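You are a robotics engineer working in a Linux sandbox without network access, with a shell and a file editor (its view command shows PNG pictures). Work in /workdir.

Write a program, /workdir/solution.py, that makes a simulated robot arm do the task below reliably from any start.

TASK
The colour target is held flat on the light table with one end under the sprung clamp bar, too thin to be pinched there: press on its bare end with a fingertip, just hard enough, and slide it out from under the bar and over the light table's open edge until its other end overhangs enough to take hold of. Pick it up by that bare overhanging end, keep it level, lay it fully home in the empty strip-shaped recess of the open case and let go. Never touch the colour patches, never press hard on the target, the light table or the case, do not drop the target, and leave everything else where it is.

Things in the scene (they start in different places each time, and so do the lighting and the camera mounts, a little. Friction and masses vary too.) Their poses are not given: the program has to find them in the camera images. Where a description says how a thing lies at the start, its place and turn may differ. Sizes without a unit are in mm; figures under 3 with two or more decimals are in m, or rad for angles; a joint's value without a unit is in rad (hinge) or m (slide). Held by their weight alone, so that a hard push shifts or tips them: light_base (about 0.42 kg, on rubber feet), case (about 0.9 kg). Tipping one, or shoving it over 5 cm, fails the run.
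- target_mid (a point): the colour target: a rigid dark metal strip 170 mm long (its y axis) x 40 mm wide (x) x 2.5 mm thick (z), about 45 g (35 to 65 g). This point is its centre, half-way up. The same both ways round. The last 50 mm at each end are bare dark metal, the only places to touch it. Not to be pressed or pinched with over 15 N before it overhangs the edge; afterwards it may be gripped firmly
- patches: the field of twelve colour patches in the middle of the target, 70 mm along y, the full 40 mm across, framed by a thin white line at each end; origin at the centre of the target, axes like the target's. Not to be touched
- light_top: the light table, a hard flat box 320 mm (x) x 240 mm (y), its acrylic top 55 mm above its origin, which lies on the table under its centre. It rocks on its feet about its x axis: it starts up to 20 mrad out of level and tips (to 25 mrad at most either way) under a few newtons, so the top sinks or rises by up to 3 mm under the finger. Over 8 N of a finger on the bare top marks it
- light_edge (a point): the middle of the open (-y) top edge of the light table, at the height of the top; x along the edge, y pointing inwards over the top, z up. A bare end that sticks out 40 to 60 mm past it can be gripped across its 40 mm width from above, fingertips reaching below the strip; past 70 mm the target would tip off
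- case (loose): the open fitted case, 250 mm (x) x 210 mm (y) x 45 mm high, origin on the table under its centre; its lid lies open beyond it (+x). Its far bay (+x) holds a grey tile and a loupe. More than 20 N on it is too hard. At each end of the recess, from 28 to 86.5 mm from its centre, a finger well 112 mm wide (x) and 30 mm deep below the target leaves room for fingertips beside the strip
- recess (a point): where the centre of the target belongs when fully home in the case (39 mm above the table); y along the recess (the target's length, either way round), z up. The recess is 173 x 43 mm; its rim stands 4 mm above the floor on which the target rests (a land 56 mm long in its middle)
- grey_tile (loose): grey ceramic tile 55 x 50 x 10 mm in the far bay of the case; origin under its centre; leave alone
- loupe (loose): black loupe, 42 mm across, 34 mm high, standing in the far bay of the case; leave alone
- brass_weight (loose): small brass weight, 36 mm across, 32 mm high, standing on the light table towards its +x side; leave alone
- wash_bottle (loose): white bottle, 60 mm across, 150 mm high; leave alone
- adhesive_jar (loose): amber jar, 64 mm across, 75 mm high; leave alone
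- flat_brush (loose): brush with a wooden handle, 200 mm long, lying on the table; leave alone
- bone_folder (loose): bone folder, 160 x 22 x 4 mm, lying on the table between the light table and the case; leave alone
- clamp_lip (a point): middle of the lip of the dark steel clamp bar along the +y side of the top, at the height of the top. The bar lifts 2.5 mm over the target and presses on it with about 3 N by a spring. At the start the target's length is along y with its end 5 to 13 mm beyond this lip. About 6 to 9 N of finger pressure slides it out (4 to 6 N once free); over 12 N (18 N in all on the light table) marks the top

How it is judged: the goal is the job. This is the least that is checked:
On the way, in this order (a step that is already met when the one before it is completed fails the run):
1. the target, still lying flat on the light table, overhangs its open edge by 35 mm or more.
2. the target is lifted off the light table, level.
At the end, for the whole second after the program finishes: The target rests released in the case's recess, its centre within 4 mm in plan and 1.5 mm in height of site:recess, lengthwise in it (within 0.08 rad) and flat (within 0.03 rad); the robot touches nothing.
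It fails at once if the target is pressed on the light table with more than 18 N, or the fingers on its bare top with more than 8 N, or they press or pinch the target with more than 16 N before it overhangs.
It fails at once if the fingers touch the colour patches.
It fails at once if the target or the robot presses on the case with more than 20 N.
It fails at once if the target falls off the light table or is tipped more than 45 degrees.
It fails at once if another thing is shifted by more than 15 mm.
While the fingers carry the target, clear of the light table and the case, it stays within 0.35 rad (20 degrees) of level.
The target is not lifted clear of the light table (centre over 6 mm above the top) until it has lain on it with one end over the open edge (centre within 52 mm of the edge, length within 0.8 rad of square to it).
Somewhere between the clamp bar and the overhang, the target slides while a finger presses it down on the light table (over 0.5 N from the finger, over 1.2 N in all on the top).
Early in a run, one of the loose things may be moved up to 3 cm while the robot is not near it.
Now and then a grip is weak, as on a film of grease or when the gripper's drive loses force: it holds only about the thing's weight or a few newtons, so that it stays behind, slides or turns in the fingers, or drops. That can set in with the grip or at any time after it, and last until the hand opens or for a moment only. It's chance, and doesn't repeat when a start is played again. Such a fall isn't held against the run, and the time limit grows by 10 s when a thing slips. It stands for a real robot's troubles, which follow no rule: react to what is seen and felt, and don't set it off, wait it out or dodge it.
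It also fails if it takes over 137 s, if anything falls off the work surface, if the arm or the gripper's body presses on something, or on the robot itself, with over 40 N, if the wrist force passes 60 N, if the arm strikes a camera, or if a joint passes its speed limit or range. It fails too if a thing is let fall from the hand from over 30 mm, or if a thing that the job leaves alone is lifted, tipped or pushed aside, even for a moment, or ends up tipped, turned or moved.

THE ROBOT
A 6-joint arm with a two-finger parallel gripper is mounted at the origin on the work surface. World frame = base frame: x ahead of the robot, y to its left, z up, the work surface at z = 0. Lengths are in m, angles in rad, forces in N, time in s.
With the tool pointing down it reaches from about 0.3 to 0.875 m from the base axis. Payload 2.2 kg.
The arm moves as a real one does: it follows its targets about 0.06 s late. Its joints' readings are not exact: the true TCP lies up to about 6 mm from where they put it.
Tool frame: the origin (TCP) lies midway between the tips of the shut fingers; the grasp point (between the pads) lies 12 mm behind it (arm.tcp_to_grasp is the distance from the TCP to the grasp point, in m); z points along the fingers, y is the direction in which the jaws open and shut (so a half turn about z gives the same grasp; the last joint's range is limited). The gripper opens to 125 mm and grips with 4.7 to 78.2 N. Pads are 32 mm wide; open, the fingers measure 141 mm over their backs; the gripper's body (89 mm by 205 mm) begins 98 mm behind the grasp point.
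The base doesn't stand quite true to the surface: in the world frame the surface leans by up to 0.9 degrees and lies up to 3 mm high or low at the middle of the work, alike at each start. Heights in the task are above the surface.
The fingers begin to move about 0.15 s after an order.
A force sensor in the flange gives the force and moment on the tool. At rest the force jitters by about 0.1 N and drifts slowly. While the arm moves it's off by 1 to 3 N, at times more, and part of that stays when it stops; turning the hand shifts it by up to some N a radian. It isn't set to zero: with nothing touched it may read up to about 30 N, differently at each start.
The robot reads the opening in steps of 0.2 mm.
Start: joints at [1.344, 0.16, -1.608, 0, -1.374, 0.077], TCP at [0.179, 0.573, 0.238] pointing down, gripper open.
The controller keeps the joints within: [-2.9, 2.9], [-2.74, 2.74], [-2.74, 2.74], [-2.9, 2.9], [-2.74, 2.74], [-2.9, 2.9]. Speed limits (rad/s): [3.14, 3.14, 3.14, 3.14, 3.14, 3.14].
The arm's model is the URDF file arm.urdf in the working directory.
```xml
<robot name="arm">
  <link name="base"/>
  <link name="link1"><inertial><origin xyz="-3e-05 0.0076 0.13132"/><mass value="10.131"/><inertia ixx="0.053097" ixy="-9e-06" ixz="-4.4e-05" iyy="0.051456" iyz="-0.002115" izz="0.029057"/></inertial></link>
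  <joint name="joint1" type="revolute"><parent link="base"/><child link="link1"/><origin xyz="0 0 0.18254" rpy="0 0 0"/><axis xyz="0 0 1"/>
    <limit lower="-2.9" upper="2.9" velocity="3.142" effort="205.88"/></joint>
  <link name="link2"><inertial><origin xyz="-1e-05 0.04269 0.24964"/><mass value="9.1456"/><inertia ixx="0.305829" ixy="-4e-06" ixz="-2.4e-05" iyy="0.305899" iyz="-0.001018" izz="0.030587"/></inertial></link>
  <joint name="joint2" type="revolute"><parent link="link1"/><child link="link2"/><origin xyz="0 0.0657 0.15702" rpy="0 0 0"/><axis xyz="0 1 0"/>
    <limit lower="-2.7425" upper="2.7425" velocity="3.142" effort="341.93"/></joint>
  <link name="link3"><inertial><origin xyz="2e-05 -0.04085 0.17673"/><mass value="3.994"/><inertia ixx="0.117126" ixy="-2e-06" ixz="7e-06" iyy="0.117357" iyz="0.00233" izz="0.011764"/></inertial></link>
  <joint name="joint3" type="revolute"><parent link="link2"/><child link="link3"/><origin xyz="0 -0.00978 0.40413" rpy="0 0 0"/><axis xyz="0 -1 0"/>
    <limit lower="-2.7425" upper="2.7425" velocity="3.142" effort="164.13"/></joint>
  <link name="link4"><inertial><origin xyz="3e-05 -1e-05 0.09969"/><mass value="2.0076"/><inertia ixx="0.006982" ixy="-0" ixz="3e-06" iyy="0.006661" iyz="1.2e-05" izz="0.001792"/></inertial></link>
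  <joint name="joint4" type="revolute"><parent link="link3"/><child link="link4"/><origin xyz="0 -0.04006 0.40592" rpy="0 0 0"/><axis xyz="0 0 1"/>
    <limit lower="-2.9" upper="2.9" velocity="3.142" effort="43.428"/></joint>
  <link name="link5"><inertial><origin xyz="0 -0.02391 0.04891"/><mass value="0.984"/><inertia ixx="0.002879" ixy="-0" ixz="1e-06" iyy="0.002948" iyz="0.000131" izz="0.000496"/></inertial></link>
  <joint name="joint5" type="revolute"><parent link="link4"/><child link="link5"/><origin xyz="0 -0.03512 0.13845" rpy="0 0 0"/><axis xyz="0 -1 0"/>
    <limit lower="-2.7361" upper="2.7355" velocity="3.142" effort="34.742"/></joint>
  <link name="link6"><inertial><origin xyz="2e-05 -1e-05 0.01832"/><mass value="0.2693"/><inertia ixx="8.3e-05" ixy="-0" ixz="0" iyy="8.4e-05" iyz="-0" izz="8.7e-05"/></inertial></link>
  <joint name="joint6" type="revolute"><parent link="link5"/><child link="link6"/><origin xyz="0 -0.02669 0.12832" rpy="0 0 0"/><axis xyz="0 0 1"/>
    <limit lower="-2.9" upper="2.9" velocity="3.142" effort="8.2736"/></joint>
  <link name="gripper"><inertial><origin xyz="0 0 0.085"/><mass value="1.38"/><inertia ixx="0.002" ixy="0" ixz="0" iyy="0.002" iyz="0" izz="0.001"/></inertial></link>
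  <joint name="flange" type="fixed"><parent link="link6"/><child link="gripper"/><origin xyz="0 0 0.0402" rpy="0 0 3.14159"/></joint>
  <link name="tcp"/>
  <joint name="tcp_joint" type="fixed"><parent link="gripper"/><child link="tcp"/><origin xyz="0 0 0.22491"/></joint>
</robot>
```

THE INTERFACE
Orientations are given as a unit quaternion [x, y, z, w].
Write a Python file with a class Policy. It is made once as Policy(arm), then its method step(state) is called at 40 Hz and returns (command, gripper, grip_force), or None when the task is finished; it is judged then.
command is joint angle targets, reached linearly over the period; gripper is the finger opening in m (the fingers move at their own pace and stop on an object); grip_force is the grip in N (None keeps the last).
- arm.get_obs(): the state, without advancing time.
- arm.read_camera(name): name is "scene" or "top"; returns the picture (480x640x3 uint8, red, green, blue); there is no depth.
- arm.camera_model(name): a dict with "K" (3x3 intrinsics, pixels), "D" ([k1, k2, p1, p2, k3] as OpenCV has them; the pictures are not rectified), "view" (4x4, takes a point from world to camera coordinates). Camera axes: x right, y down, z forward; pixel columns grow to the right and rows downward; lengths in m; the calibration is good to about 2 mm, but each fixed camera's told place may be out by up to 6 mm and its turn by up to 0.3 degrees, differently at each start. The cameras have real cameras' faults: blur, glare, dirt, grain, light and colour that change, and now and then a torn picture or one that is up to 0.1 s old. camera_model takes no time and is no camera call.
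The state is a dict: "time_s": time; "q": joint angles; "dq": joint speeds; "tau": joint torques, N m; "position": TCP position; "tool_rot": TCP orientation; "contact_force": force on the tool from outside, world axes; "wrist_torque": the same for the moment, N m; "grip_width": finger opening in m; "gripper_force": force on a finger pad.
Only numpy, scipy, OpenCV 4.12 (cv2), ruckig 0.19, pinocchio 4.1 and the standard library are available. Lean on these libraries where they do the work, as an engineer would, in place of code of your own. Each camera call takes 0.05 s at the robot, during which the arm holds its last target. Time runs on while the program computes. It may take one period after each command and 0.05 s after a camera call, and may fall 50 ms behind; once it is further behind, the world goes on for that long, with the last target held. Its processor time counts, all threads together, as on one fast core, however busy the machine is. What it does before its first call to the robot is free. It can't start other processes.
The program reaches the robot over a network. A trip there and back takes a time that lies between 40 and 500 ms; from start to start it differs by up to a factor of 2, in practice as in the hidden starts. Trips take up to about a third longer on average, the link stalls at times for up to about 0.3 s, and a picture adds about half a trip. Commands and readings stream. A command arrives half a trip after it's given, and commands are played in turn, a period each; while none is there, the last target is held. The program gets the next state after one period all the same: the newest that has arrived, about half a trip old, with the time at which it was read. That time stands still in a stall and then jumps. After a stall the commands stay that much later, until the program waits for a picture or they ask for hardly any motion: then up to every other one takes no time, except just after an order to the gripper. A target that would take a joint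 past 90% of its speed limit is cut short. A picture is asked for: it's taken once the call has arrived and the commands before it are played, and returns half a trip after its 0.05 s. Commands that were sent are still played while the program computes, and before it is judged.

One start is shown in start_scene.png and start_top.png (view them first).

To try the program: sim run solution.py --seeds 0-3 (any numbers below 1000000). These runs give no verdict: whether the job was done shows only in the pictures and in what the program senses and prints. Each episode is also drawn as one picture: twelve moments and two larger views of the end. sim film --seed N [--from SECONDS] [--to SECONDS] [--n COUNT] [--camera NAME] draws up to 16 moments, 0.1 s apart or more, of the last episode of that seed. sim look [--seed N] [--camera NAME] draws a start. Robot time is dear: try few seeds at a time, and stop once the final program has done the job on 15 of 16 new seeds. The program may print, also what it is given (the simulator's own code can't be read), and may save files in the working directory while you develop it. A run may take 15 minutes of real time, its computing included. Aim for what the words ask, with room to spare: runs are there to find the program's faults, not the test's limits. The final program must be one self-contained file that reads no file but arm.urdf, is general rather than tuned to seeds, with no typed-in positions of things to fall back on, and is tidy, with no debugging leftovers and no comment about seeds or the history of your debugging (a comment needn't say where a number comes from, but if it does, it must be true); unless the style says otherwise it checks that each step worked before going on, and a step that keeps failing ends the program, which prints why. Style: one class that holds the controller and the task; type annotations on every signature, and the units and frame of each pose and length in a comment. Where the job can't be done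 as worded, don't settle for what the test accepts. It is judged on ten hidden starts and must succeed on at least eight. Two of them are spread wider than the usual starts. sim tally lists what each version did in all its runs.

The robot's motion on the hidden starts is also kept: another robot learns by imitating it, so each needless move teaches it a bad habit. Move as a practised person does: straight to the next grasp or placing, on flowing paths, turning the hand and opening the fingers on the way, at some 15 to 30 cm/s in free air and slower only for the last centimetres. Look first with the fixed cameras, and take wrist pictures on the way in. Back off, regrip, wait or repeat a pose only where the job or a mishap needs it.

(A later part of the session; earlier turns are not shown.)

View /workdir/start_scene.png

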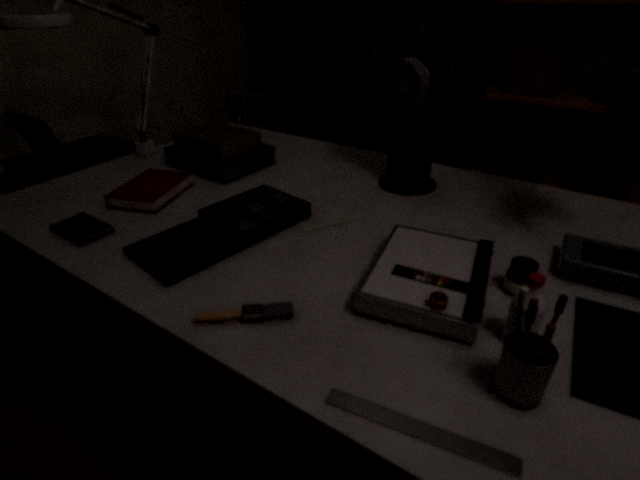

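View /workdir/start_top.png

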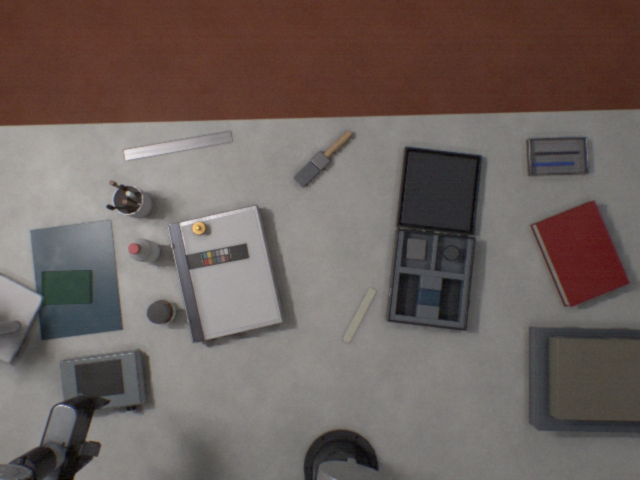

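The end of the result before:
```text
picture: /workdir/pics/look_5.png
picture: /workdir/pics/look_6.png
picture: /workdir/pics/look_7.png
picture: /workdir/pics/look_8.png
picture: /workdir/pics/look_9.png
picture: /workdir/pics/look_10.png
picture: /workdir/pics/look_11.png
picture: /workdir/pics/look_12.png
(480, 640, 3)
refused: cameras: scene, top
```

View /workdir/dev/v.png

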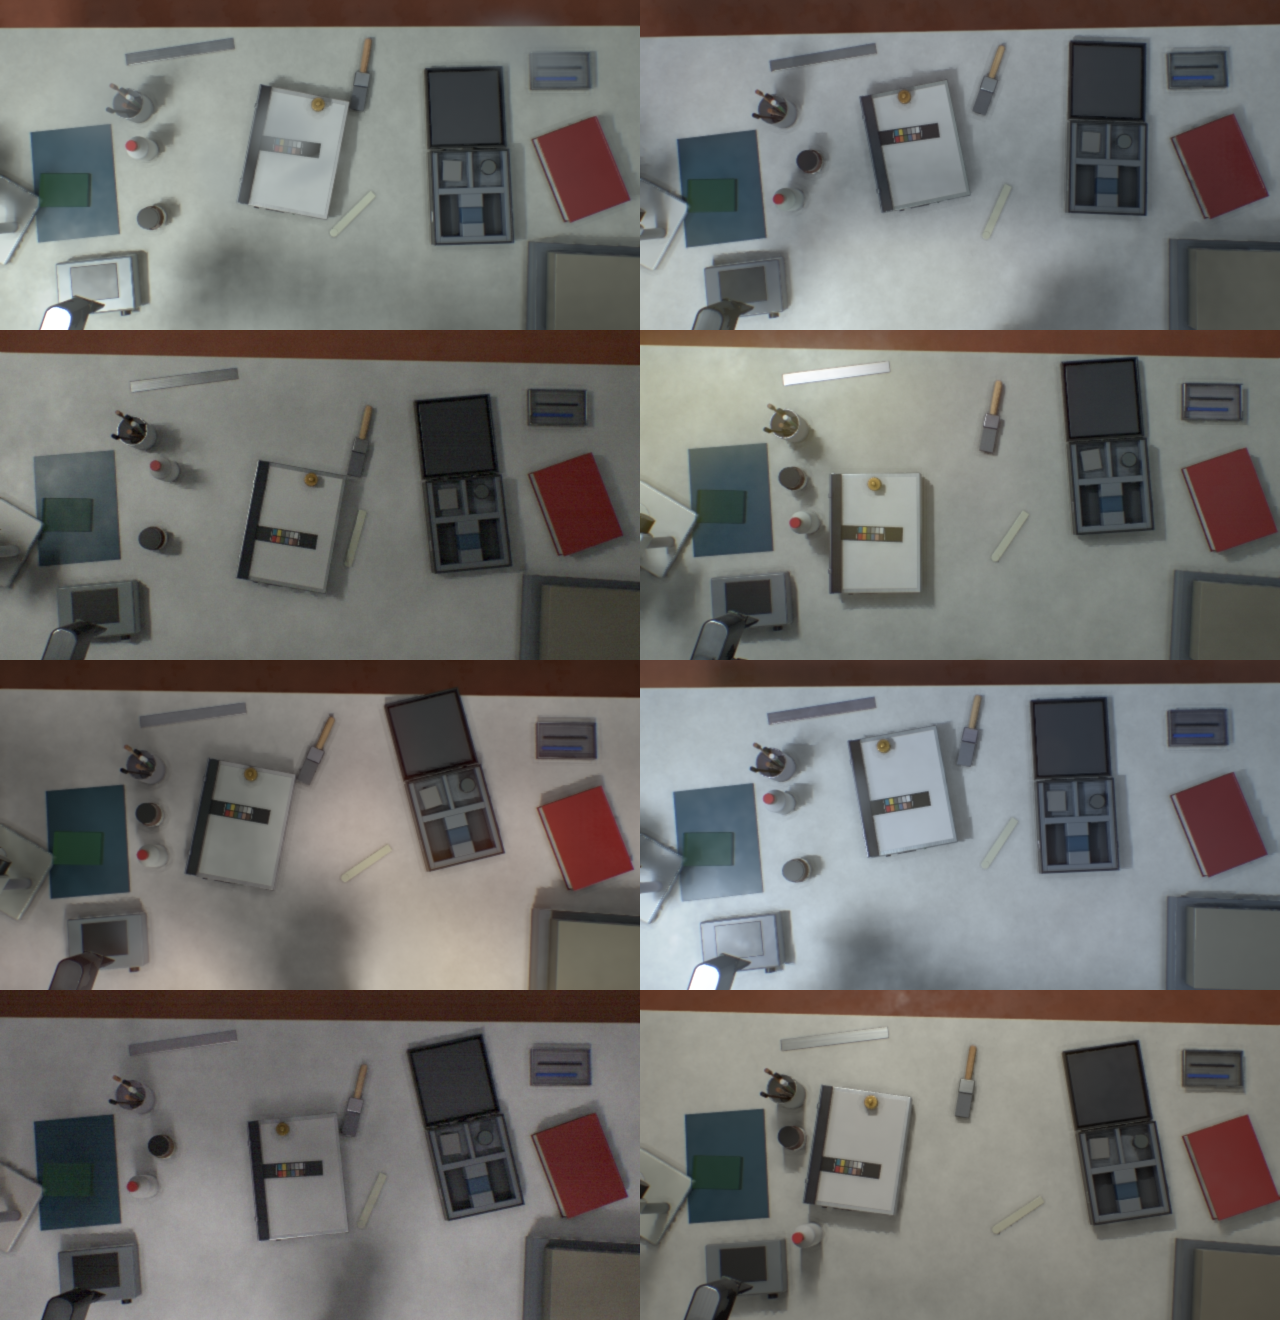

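```bash
cd /workdir; python3 -c "
import cv2,numpy as np
def z(i,x,y,w=150,h=150,k=5):
    a=cv2.imread('pics/look_%d.png'%i)[y:y+h,x:x+w].astype(np.float32)
    a=(a/a.max())**0.7*255
    return cv2.resize(a,None,fx=k,fy=k,interpolation=cv2.INTER_CUBIC).clip(0,255).astype(np.uint8)
cv2.imwrite('dev/v.png',np.vstack([np.hstack([z(8,170,220),z(8,400,170)]),np.hstack([z(6,205,160),z(6,395,180)])]))"
```

View /workdir/dev/v.png

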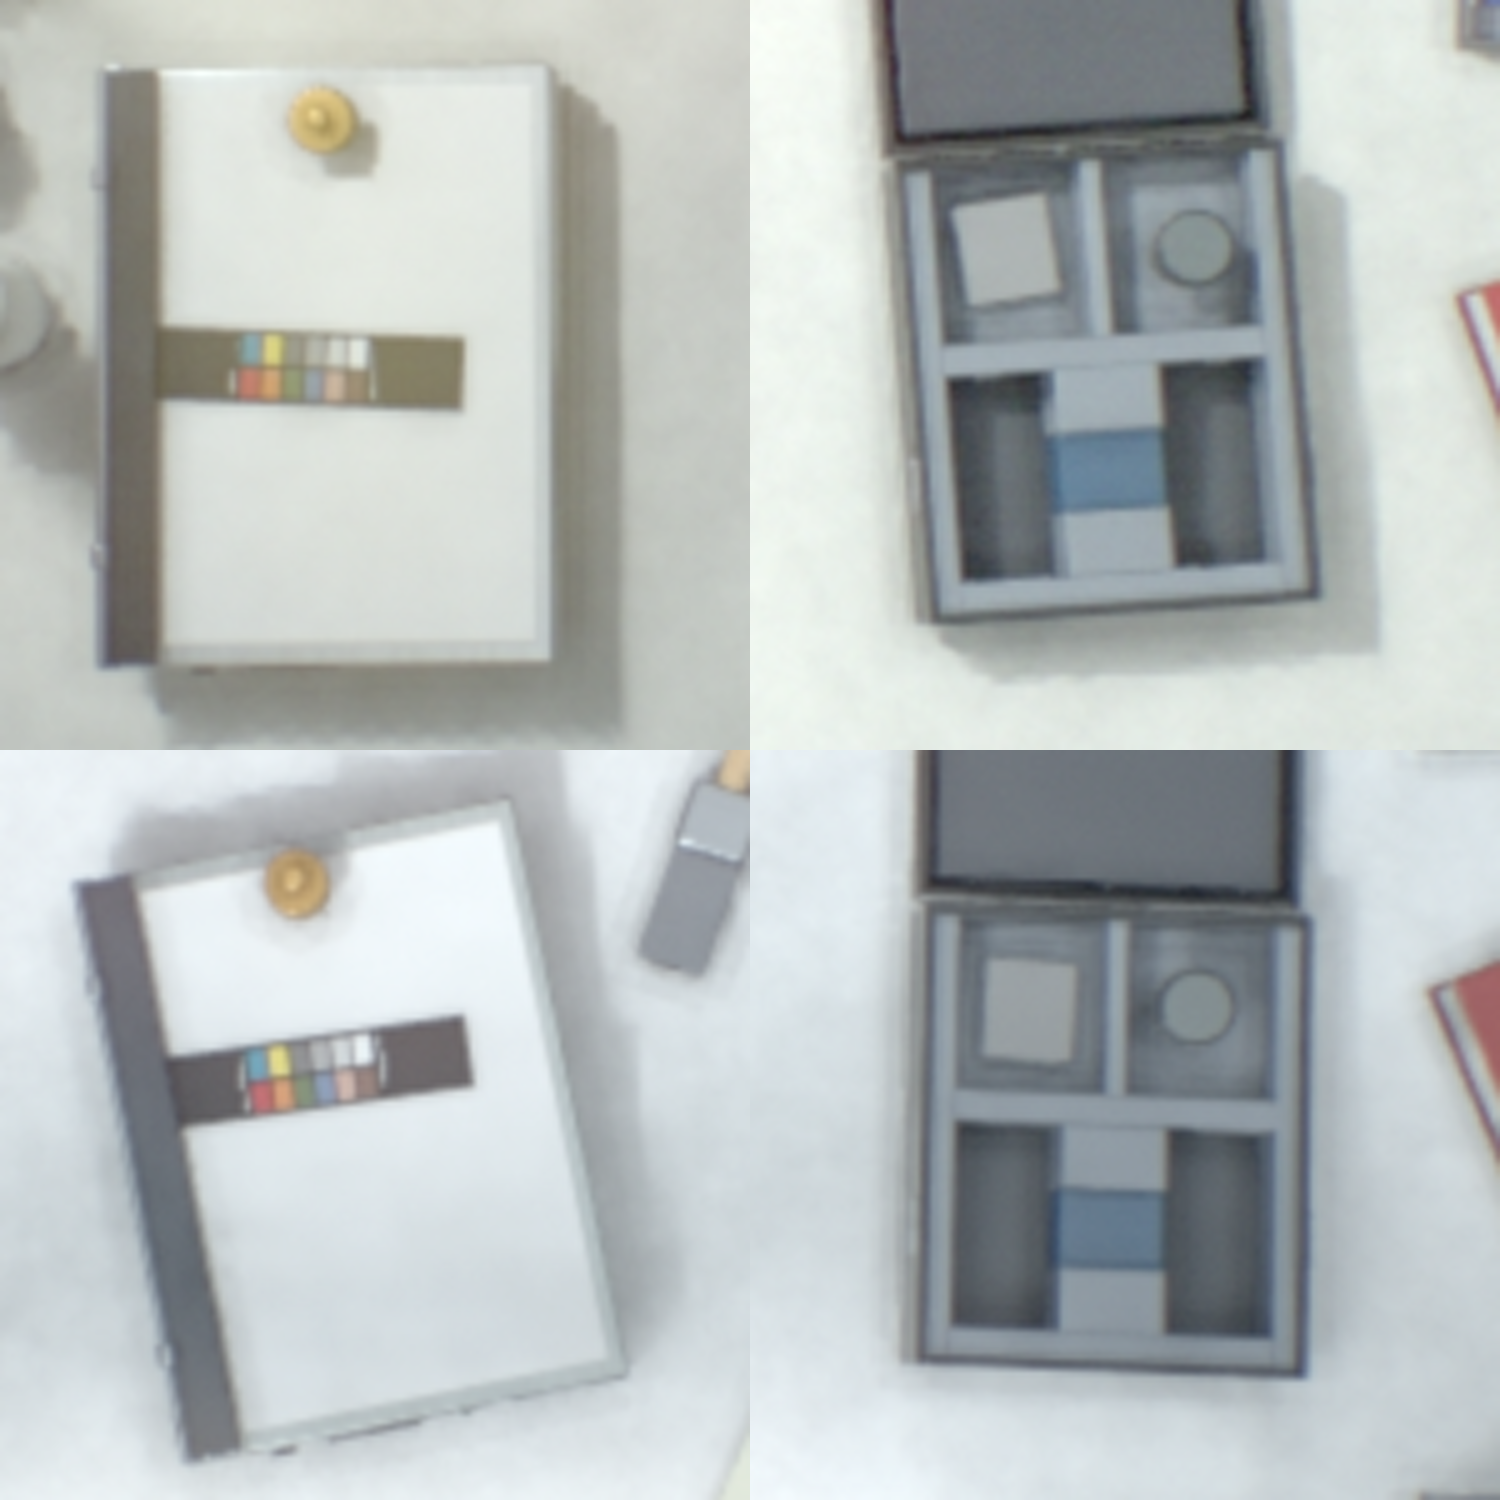

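```bash
cd /workdir; cat > dev/base.py <<'E'
import numpy as np, cv2, pickle, pinocchio as pin
from scipy.spatial.transform import Rotation as Rot
def down(yaw):
    # tool x along heading yaw, z down
    c,s=np.cos(yaw),np.sin(yaw)
    return np.array([[c,s,0],[s,-c,0],[0,0,-1.]])
class Base:
    def __init__(s,arm):
        s.arm=arm; s.m=pin.buildModelFromUrdf('arm.urdf'); s.d=s.m.createData(); s.f=s.m.getFrameId('tcp')
        s.cam={c:arm.camera_model(c) for c in('top','scene')}
        s.st=arm.get_obs(); s.q=np.array([1.344, 0.16, -1.608, 0, -1.374, 0.077]); s.g=0.125; s.gf=20
        s.log=[]; s.pics=[]; s.gen=s.run(); s.tag=''
    def fk(s,q):
        pin.framesForwardKinematics(s.m,s.d,q); M=s.d.oMf[s.f]; return M.translation.copy(),M.rotation.copy()
    def ik(s,p,R,q):
        q=q.copy()
        for i in range(30):
            p0,R0=s.fk(q); e=np.r_[p-p0,pin.log3(R@R0.T)]
            if np.abs(e).max()<1e-7:break
            J=pin.computeFrameJacobian(s.m,s.d,q,s.f,pin.LOCAL_WORLD_ALIGNED)
            q+=np.linalg.solve(J,e)
        return q
    def move(s,p,R,T):
        p0,R0=s.fk(s.q); w=pin.log3(R@R0.T); n=int(T*40)
        for i in range(1,n+1):
            u=i/n; u=u**3*(10-15*u+6*u*u)
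            s.q=s.ik(p0+u*(np.array(p)-p0),pin.exp3(u*w)@R0,s.q); yield
    def wait(s,T):
        for i in range(int(T*40)): yield
    def snap(s,*cs):
        for c in cs:
            im=s.arm.read_camera(c); s.pics.append((c,im,s.arm.get_obs(),s.q.copy()))
    def step(s,st):
        s.st=st
        try: next(s.gen)
        except StopIteration:
            pickle.dump(dict(cam=s.cam,log=s.log,pics=s.pics),open('/workdir/data/%s_%05d.pkl'%(s.name,int(abs(s.cam['top']['view'][0,3])*1e6)%100000),'wb')); return None
        s.log.append((st,s.q.copy(),s.tag))
        return s.q,s.g,s.gf
E
cat dev/base.py > dev/e1.py; cat >> dev/e1.py <<'E'
class Policy(Base):
    name='e1'
    def run(s):
        s.snap('top','scene')
        print(s.fk(s.q))
        s.g=0
        yield from s.move([0.45,0.35,0.30],down(1.27),1.5)
        yield from s.move([0.74,0.30,0.33],down(0.6),1.5); yield from s.wait(.8)
        s.snap('scene','scene','top')
        yield from s.move([0.74,0.30,0.33],down(0.6+1.57),1.5); yield from s.wait(.8)
        s.snap('scene','scene','top')
        s.g=0.06; yield from s.wait(1.2)
        s.snap('scene','top')
        s.g=0
        yield from s.move([0.55,0.14,0.09],down(0.),2); yield from s.wait(.8)
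        s.snap('scene','top')
        yield from s.move([0.55,0.14,0.09],down(1.57),1.5); yield from s.wait(.8)
        s.snap('scene','top')
        s.g=0.06
        yield from s.move([0.46,-0.36,0.11],down(1.57),2.5); yield from s.wait(.8)
        s.snap('scene','top')
E
python3 - <<'E'
import sys; sys.path.insert(0,'dev')
import numpy as np
from e1 import *
class A:
    def camera_model(s,c): return {}
    def get_obs(s): return {}
p=Policy(A()); p.snap=lambda *a:print(p.q.round(2))
for _ in p.gen: pass
E
```

```text
[ 1.34  0.16 -1.61  0.   -1.37  0.08]
(array([0.17924775, 0.57239714, 0.23844088]), array([[ 2.99142287e-01,  9.54208512e-01, -9.15947096e-05],
       [ 9.54208430e-01, -2.99142300e-01, -3.96914976e-04],
       [-4.06139500e-04,  3.13336097e-05, -9.99999917e-01]]))
[ 0.44  0.69 -0.75  0.   -1.7  -0.16]
[ 0.44  0.69 -0.75 -0.   -1.7  -1.73]
[ 0.44  0.69 -0.75 -0.   -1.7  -1.73]
[ 0.33  0.21 -1.84 -0.   -1.09  0.33]
[ 0.33  0.21 -1.84  0.   -1.09 -1.24]
[-0.59  0.22 -1.79 -0.   -1.13 -2.16]
```

```bash
cd /workdir; sim run dev/e1.py --seeds 0; python3 - <<'E'
import pickle,glob,numpy as np,cv2
D=pickle.load(open(glob.glob('data/e1*')[0],'rb'))
np.set_printoptions(precision=4,suppress=True,linewidth=200)
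for c,im,o,q in D['pics']: print(c,round(o['time_s'],2),o['q']-q,o['position'],o['contact_force'].round(2),o['tau'].round(1),o['grip_width'],o['gripper_force'])
def proj(c,P):
    m=D['cam'][c];V=m['view']
    return cv2.projectPoints(np.array([P]),cv2.Rodrigues(V[:3,:3])[0],V[:3,3],m['K'],m['D'])[0][0,0]
T=[]
for c,im,o,q in D['pics'][2:]:
    u=proj(c,o['position']); w=60
    a=cv2.getRectSubPix(im,(2*w+1,2*w+1),(float(round(u[0])),float(round(u[1])-(30 if c=='scene' else 0))))[...,::-1]
    a=(a/a.max())**.6*255
    a=cv2.resize(a,None,fx=3.5,fy=3.5,interpolation=cv2.INTER_CUBIC).clip(0,255).astype(np.uint8)
    cv2.circle(a,(int(w*3.5+1),int((w+(30 if c=='scene' else 0))*3.5+1)),2,(0,0,255),-1)
    T.append(a)
T+= [T[0]*0]*2
cv2.imwrite('dev/v.png',np.vstack([np.hstack(T[i:i+4]) for i in (0,4,8,12)]))
E
```

View /workdir/dev/v.png

```text
seed 0: ran (27.88 s)
  peaks (forces smoothed over 0.04 s; joint_speed as a share of its limit): {'wrist_N': 5.44, 'joint_speed': 0.62}
  printed:
    (array([0.17924775, 0.57239714, 0.23844088]), array([[ 2.99142287e-01,  9.54208512e-01, -9.15947096e-05],
           [ 9.54208430e-01, -2.99142300e-01, -3.96914976e-04],
           [-4.06139500e-04,  3.13336097e-05, -9.99999917e-01]]))
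seed 0 drawn, picture: /workdir/pics/film_5_0.png
1 run
top 0.48 [-0.0002  0.0064 -0.0102  0.0025  0.0004 -0.0003] [0.1771 0.5671 0.2291] [  3.4    5.54 -11.82] [ -0.5 -39.1  30.1  -1.9  -0.1  -0. ] 0.125064 0.0
scene 1.15 [-0.0002  0.0063 -0.01    0.0025  0.0005 -0.0003] [0.1771 0.5672 0.2292] [  3.65   6.24 -11.27] [ -0.5 -39.1  30.1  -1.9  -0.1  -0. ] 0.125064 0.0
scene 5.62 [ 0.     -0.      0.0003  0.     -0.0001 -0.    ] [0.74   0.3001 0.3302] [  6.91   4.06 -10.72] [  3.9 -70.8  26.9  -2.   -0.5   0.2] 0.000432 0.0
scene 6.26 [ 0.     -0.      0.      0.     -0.0001 -0.    ] [0.74 0.3  0.33] [  7.21   4.03 -11.31] [  3.9 -70.8  27.1  -2.   -0.4   0.1] 0.000432 0.0
top 7.0 [ 0.     -0.      0.      0.0001 -0.0001 -0.    ] [0.74   0.3    0.3301] [  7.21   4.51 -11.25] [  3.9 -70.8  27.   -2.   -0.4   0.2] 0.000432 0.0
scene 9.97 [ 0.     -0.      0.      0.0001 -0.0001 -0.    ] [0.7399 0.3    0.33  ] [ -2.63   4.56 -11.12] [  3.4 -70.6  27.2  -2.2  -0.1  -0.1] 0.000432 0.0
scene 10.59 [ 0.0001 -0.      0.     -0.0002 -0.0001  0.    ] [0.74 0.3  0.33] [ -2.16   4.69 -10.9 ] [  3.2 -70.5  27.2  -2.1  -0.   -0.2] 0.000432 0.0
top 11.22 [ 0.      0.      0.     -0.0002 -0.0001  0.    ] [0.74   0.2999 0.33  ] [ -2.22   4.51 -10.91] [  3.2 -70.5  27.2  -2.2  -0.   -0.2] 0.000432 0.0
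scene 13.19 [ 0.      0.     -0.     -0.0002 -0.0001  0.    ] [0.74   0.2999 0.33  ] [ -2.26   4.77 -11.28] [  3.2 -70.5  27.2  -2.2  -0.   -0.1] 0.060048 0.0
top 13.86 [ 0.      0.     -0.     -0.0002 -0.0001  0.    ] [0.74   0.2999 0.33  ] [ -2.74   4.34 -11.26] [  3.2 -70.5  27.2  -2.2  -0.   -0.1] 0.060048 0.0
scene 17.32 [-0.     -0.      0.0001 -0.0004  0.      0.    ] [0.5501 0.1399 0.0901] [  8.95   0.57 -11.43] [ -4.2 -33.8  26.   -0.7   0.7   0.2] 0.000432 0.0
top 17.93 [-0.     -0.      0.0001 -0.      0.      0.    ] [0.5501 0.14   0.09  ] [  8.84   0.65 -11.18] [ -4.2 -33.8  26.   -0.7   0.7   0.2] 0.000432 0.0
scene 20.93 [ 0.     -0.      0.0001  0.0002  0.     -0.    ] [0.55   0.1401 0.09  ] [  1.2    6.65 -10.98] [ -3.9 -33.8  25.1  -0.8   0.6  -0.1] 0.000432 0.0
top 21.53 [-0.      0.      0.0001  0.0002  0.     -0.    ] [0.55   0.1401 0.09  ] [  1.23   6.83 -10.65] [ -3.8 -33.8  24.7  -0.8   0.6  -0.2] 0.000432 0.0
scene 25.6 [-0.     -0.      0.      0.      0.     -0.0001] [ 0.46 -0.36  0.11] [  0.99   6.42 -11.2 ] [ -3.7 -35.5  31.9  -2.   -0.6  -0. ] 0.060048 0.0
top 26.38 [-0.     -0.     -0.      0.     -0.     -0.0001] [ 0.46 -0.36  0.11] [  0.68   6.56 -11.45] [ -3.7 -35.5  31.9  -2.1  -0.6   0. ] 0.060048 0.0
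```

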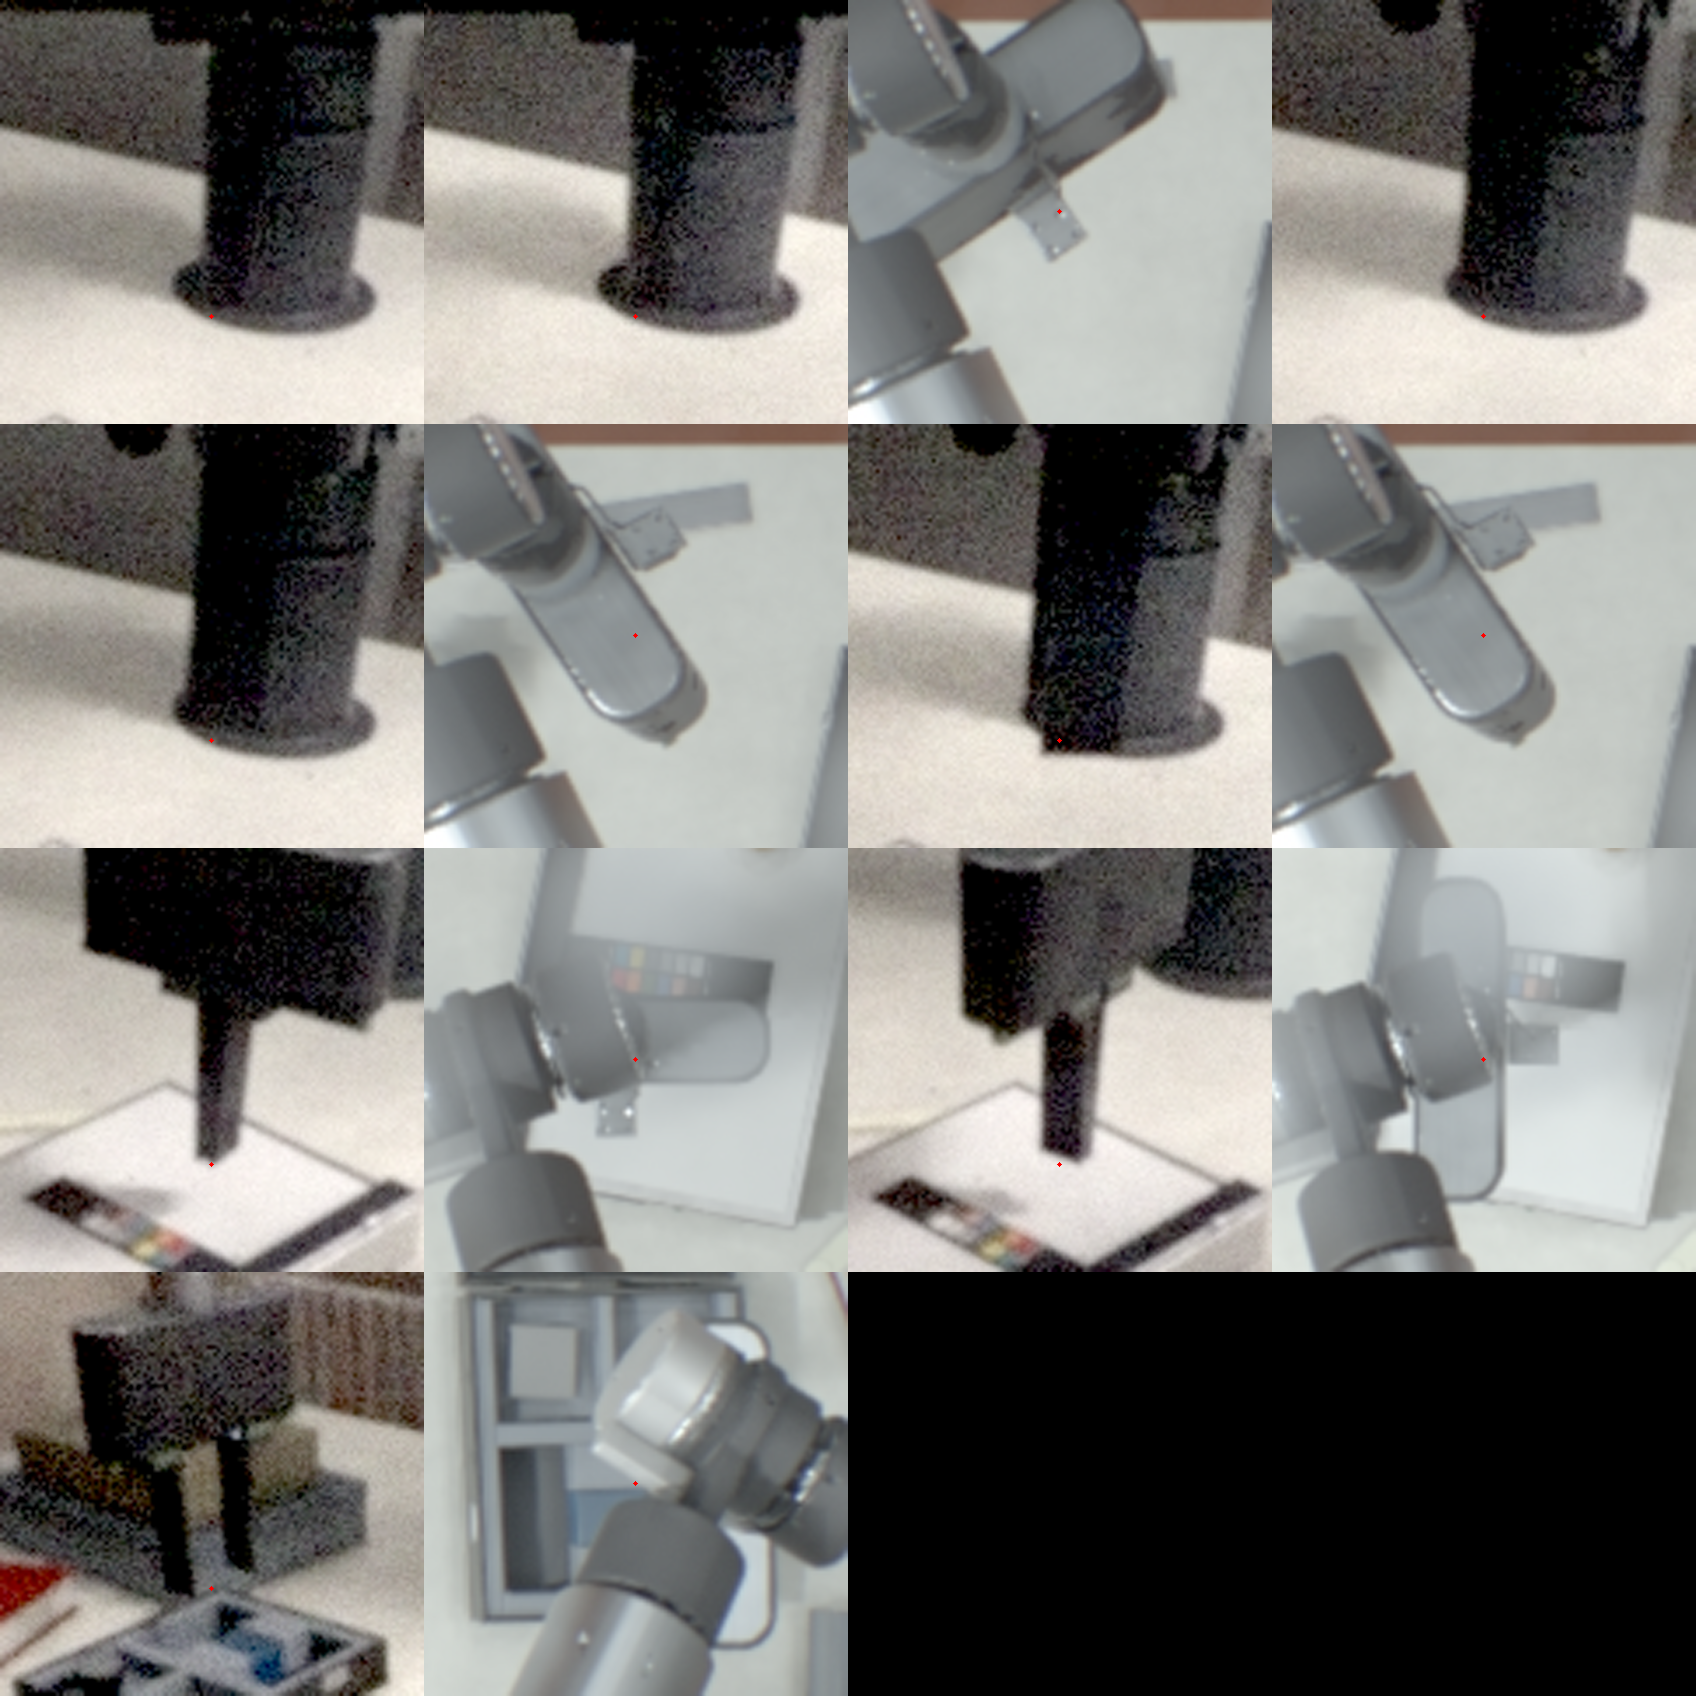

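```bash
cd /workdir; cat > dev/plot.py <<'E'
import numpy as np,cv2
def plot(t,panels,fn='dev/v.png',W=1600,H=220):
    out=[]
    cols=[(0,0,220),(0,150,0),(220,0,0),(0,150,200),(180,0,180),(100,100,100)]
    for name,Y in panels:
        Y=np.asarray(Y,float).reshape(len(t),-1); im=np.full((H,W,3),255,np.uint8)
        lo,hi=np.nanmin(Y),np.nanmax(Y); hi+=1e-9
        X=60+(t-t[0])/(t[-1]-t[0])*(W-70)
        for v in np.linspace(lo,hi,6):
            y=int(H-15-(v-lo)/(hi-lo)*(H-30)); cv2.line(im,(60,y),(W,y),(225,225,225)); cv2.putText(im,'%.4g'%v,(0,y+4),0,.4,(0,0,0))
        for s in np.arange(np.ceil(t[0]),t[-1]):
            x=int(60+(s-t[0])/(t[-1]-t[0])*(W-70)); cv2.line(im,(x,0),(x,H),(225,225,225)); cv2.putText(im,'%d'%s,(x,H-2),0,.4,(0,0,0))
        for k in range(Y.shape[1]):
            cv2.polylines(im,[np.c_[X,H-15-(Y[:,k]-lo)/(hi-lo)*(H-30)].astype(np.int32)],False,cols[k%6],1,cv2.LINE_AA)
        cv2.putText(im,name,(70,14),0,.5,(0,0,0)); out.append(im)
    cv2.imwrite(fn,np.vstack(out))
E
python3 - <<'E'
import pickle,glob,numpy as np,cv2,sys
sys.path.insert(0,'dev');from plot import plot
D=pickle.load(open(glob.glob('data/e1*')[0],'rb'))
L=D['log'];g=lambda k:np.array([l[0][k] for l in L]);t=g('time_s')
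plot(t,[('F',g('contact_force')),('Fz',g('contact_force')[:,2]),('M',g('wrist_torque')),('pos',g('position')),('tau',g('tau')-g('tau').mean(0)),('w',g('grip_width')),('qe',g('q')-np.array([l[1] for l in L]))])
P=D['pics']
f=lambda a:((a[...,::-1]/a.max())**.6*255).astype(np.uint8)
cv2.imwrite('dev/v2.png',np.vstack([np.hstack([f(P[i][1]),f(P[i+1][1])]) for i in (10,14)]))
for c in D['cam']: print(np.linalg.inv(D['cam'][c]['view'])[:3,3])
E
```

View /workdir/dev/v.png

View /workdir/dev/v2.png

```text
[0.4953542  0.05354474 1.65891594]
[1.28380336 0.56319564 0.59450949]
```

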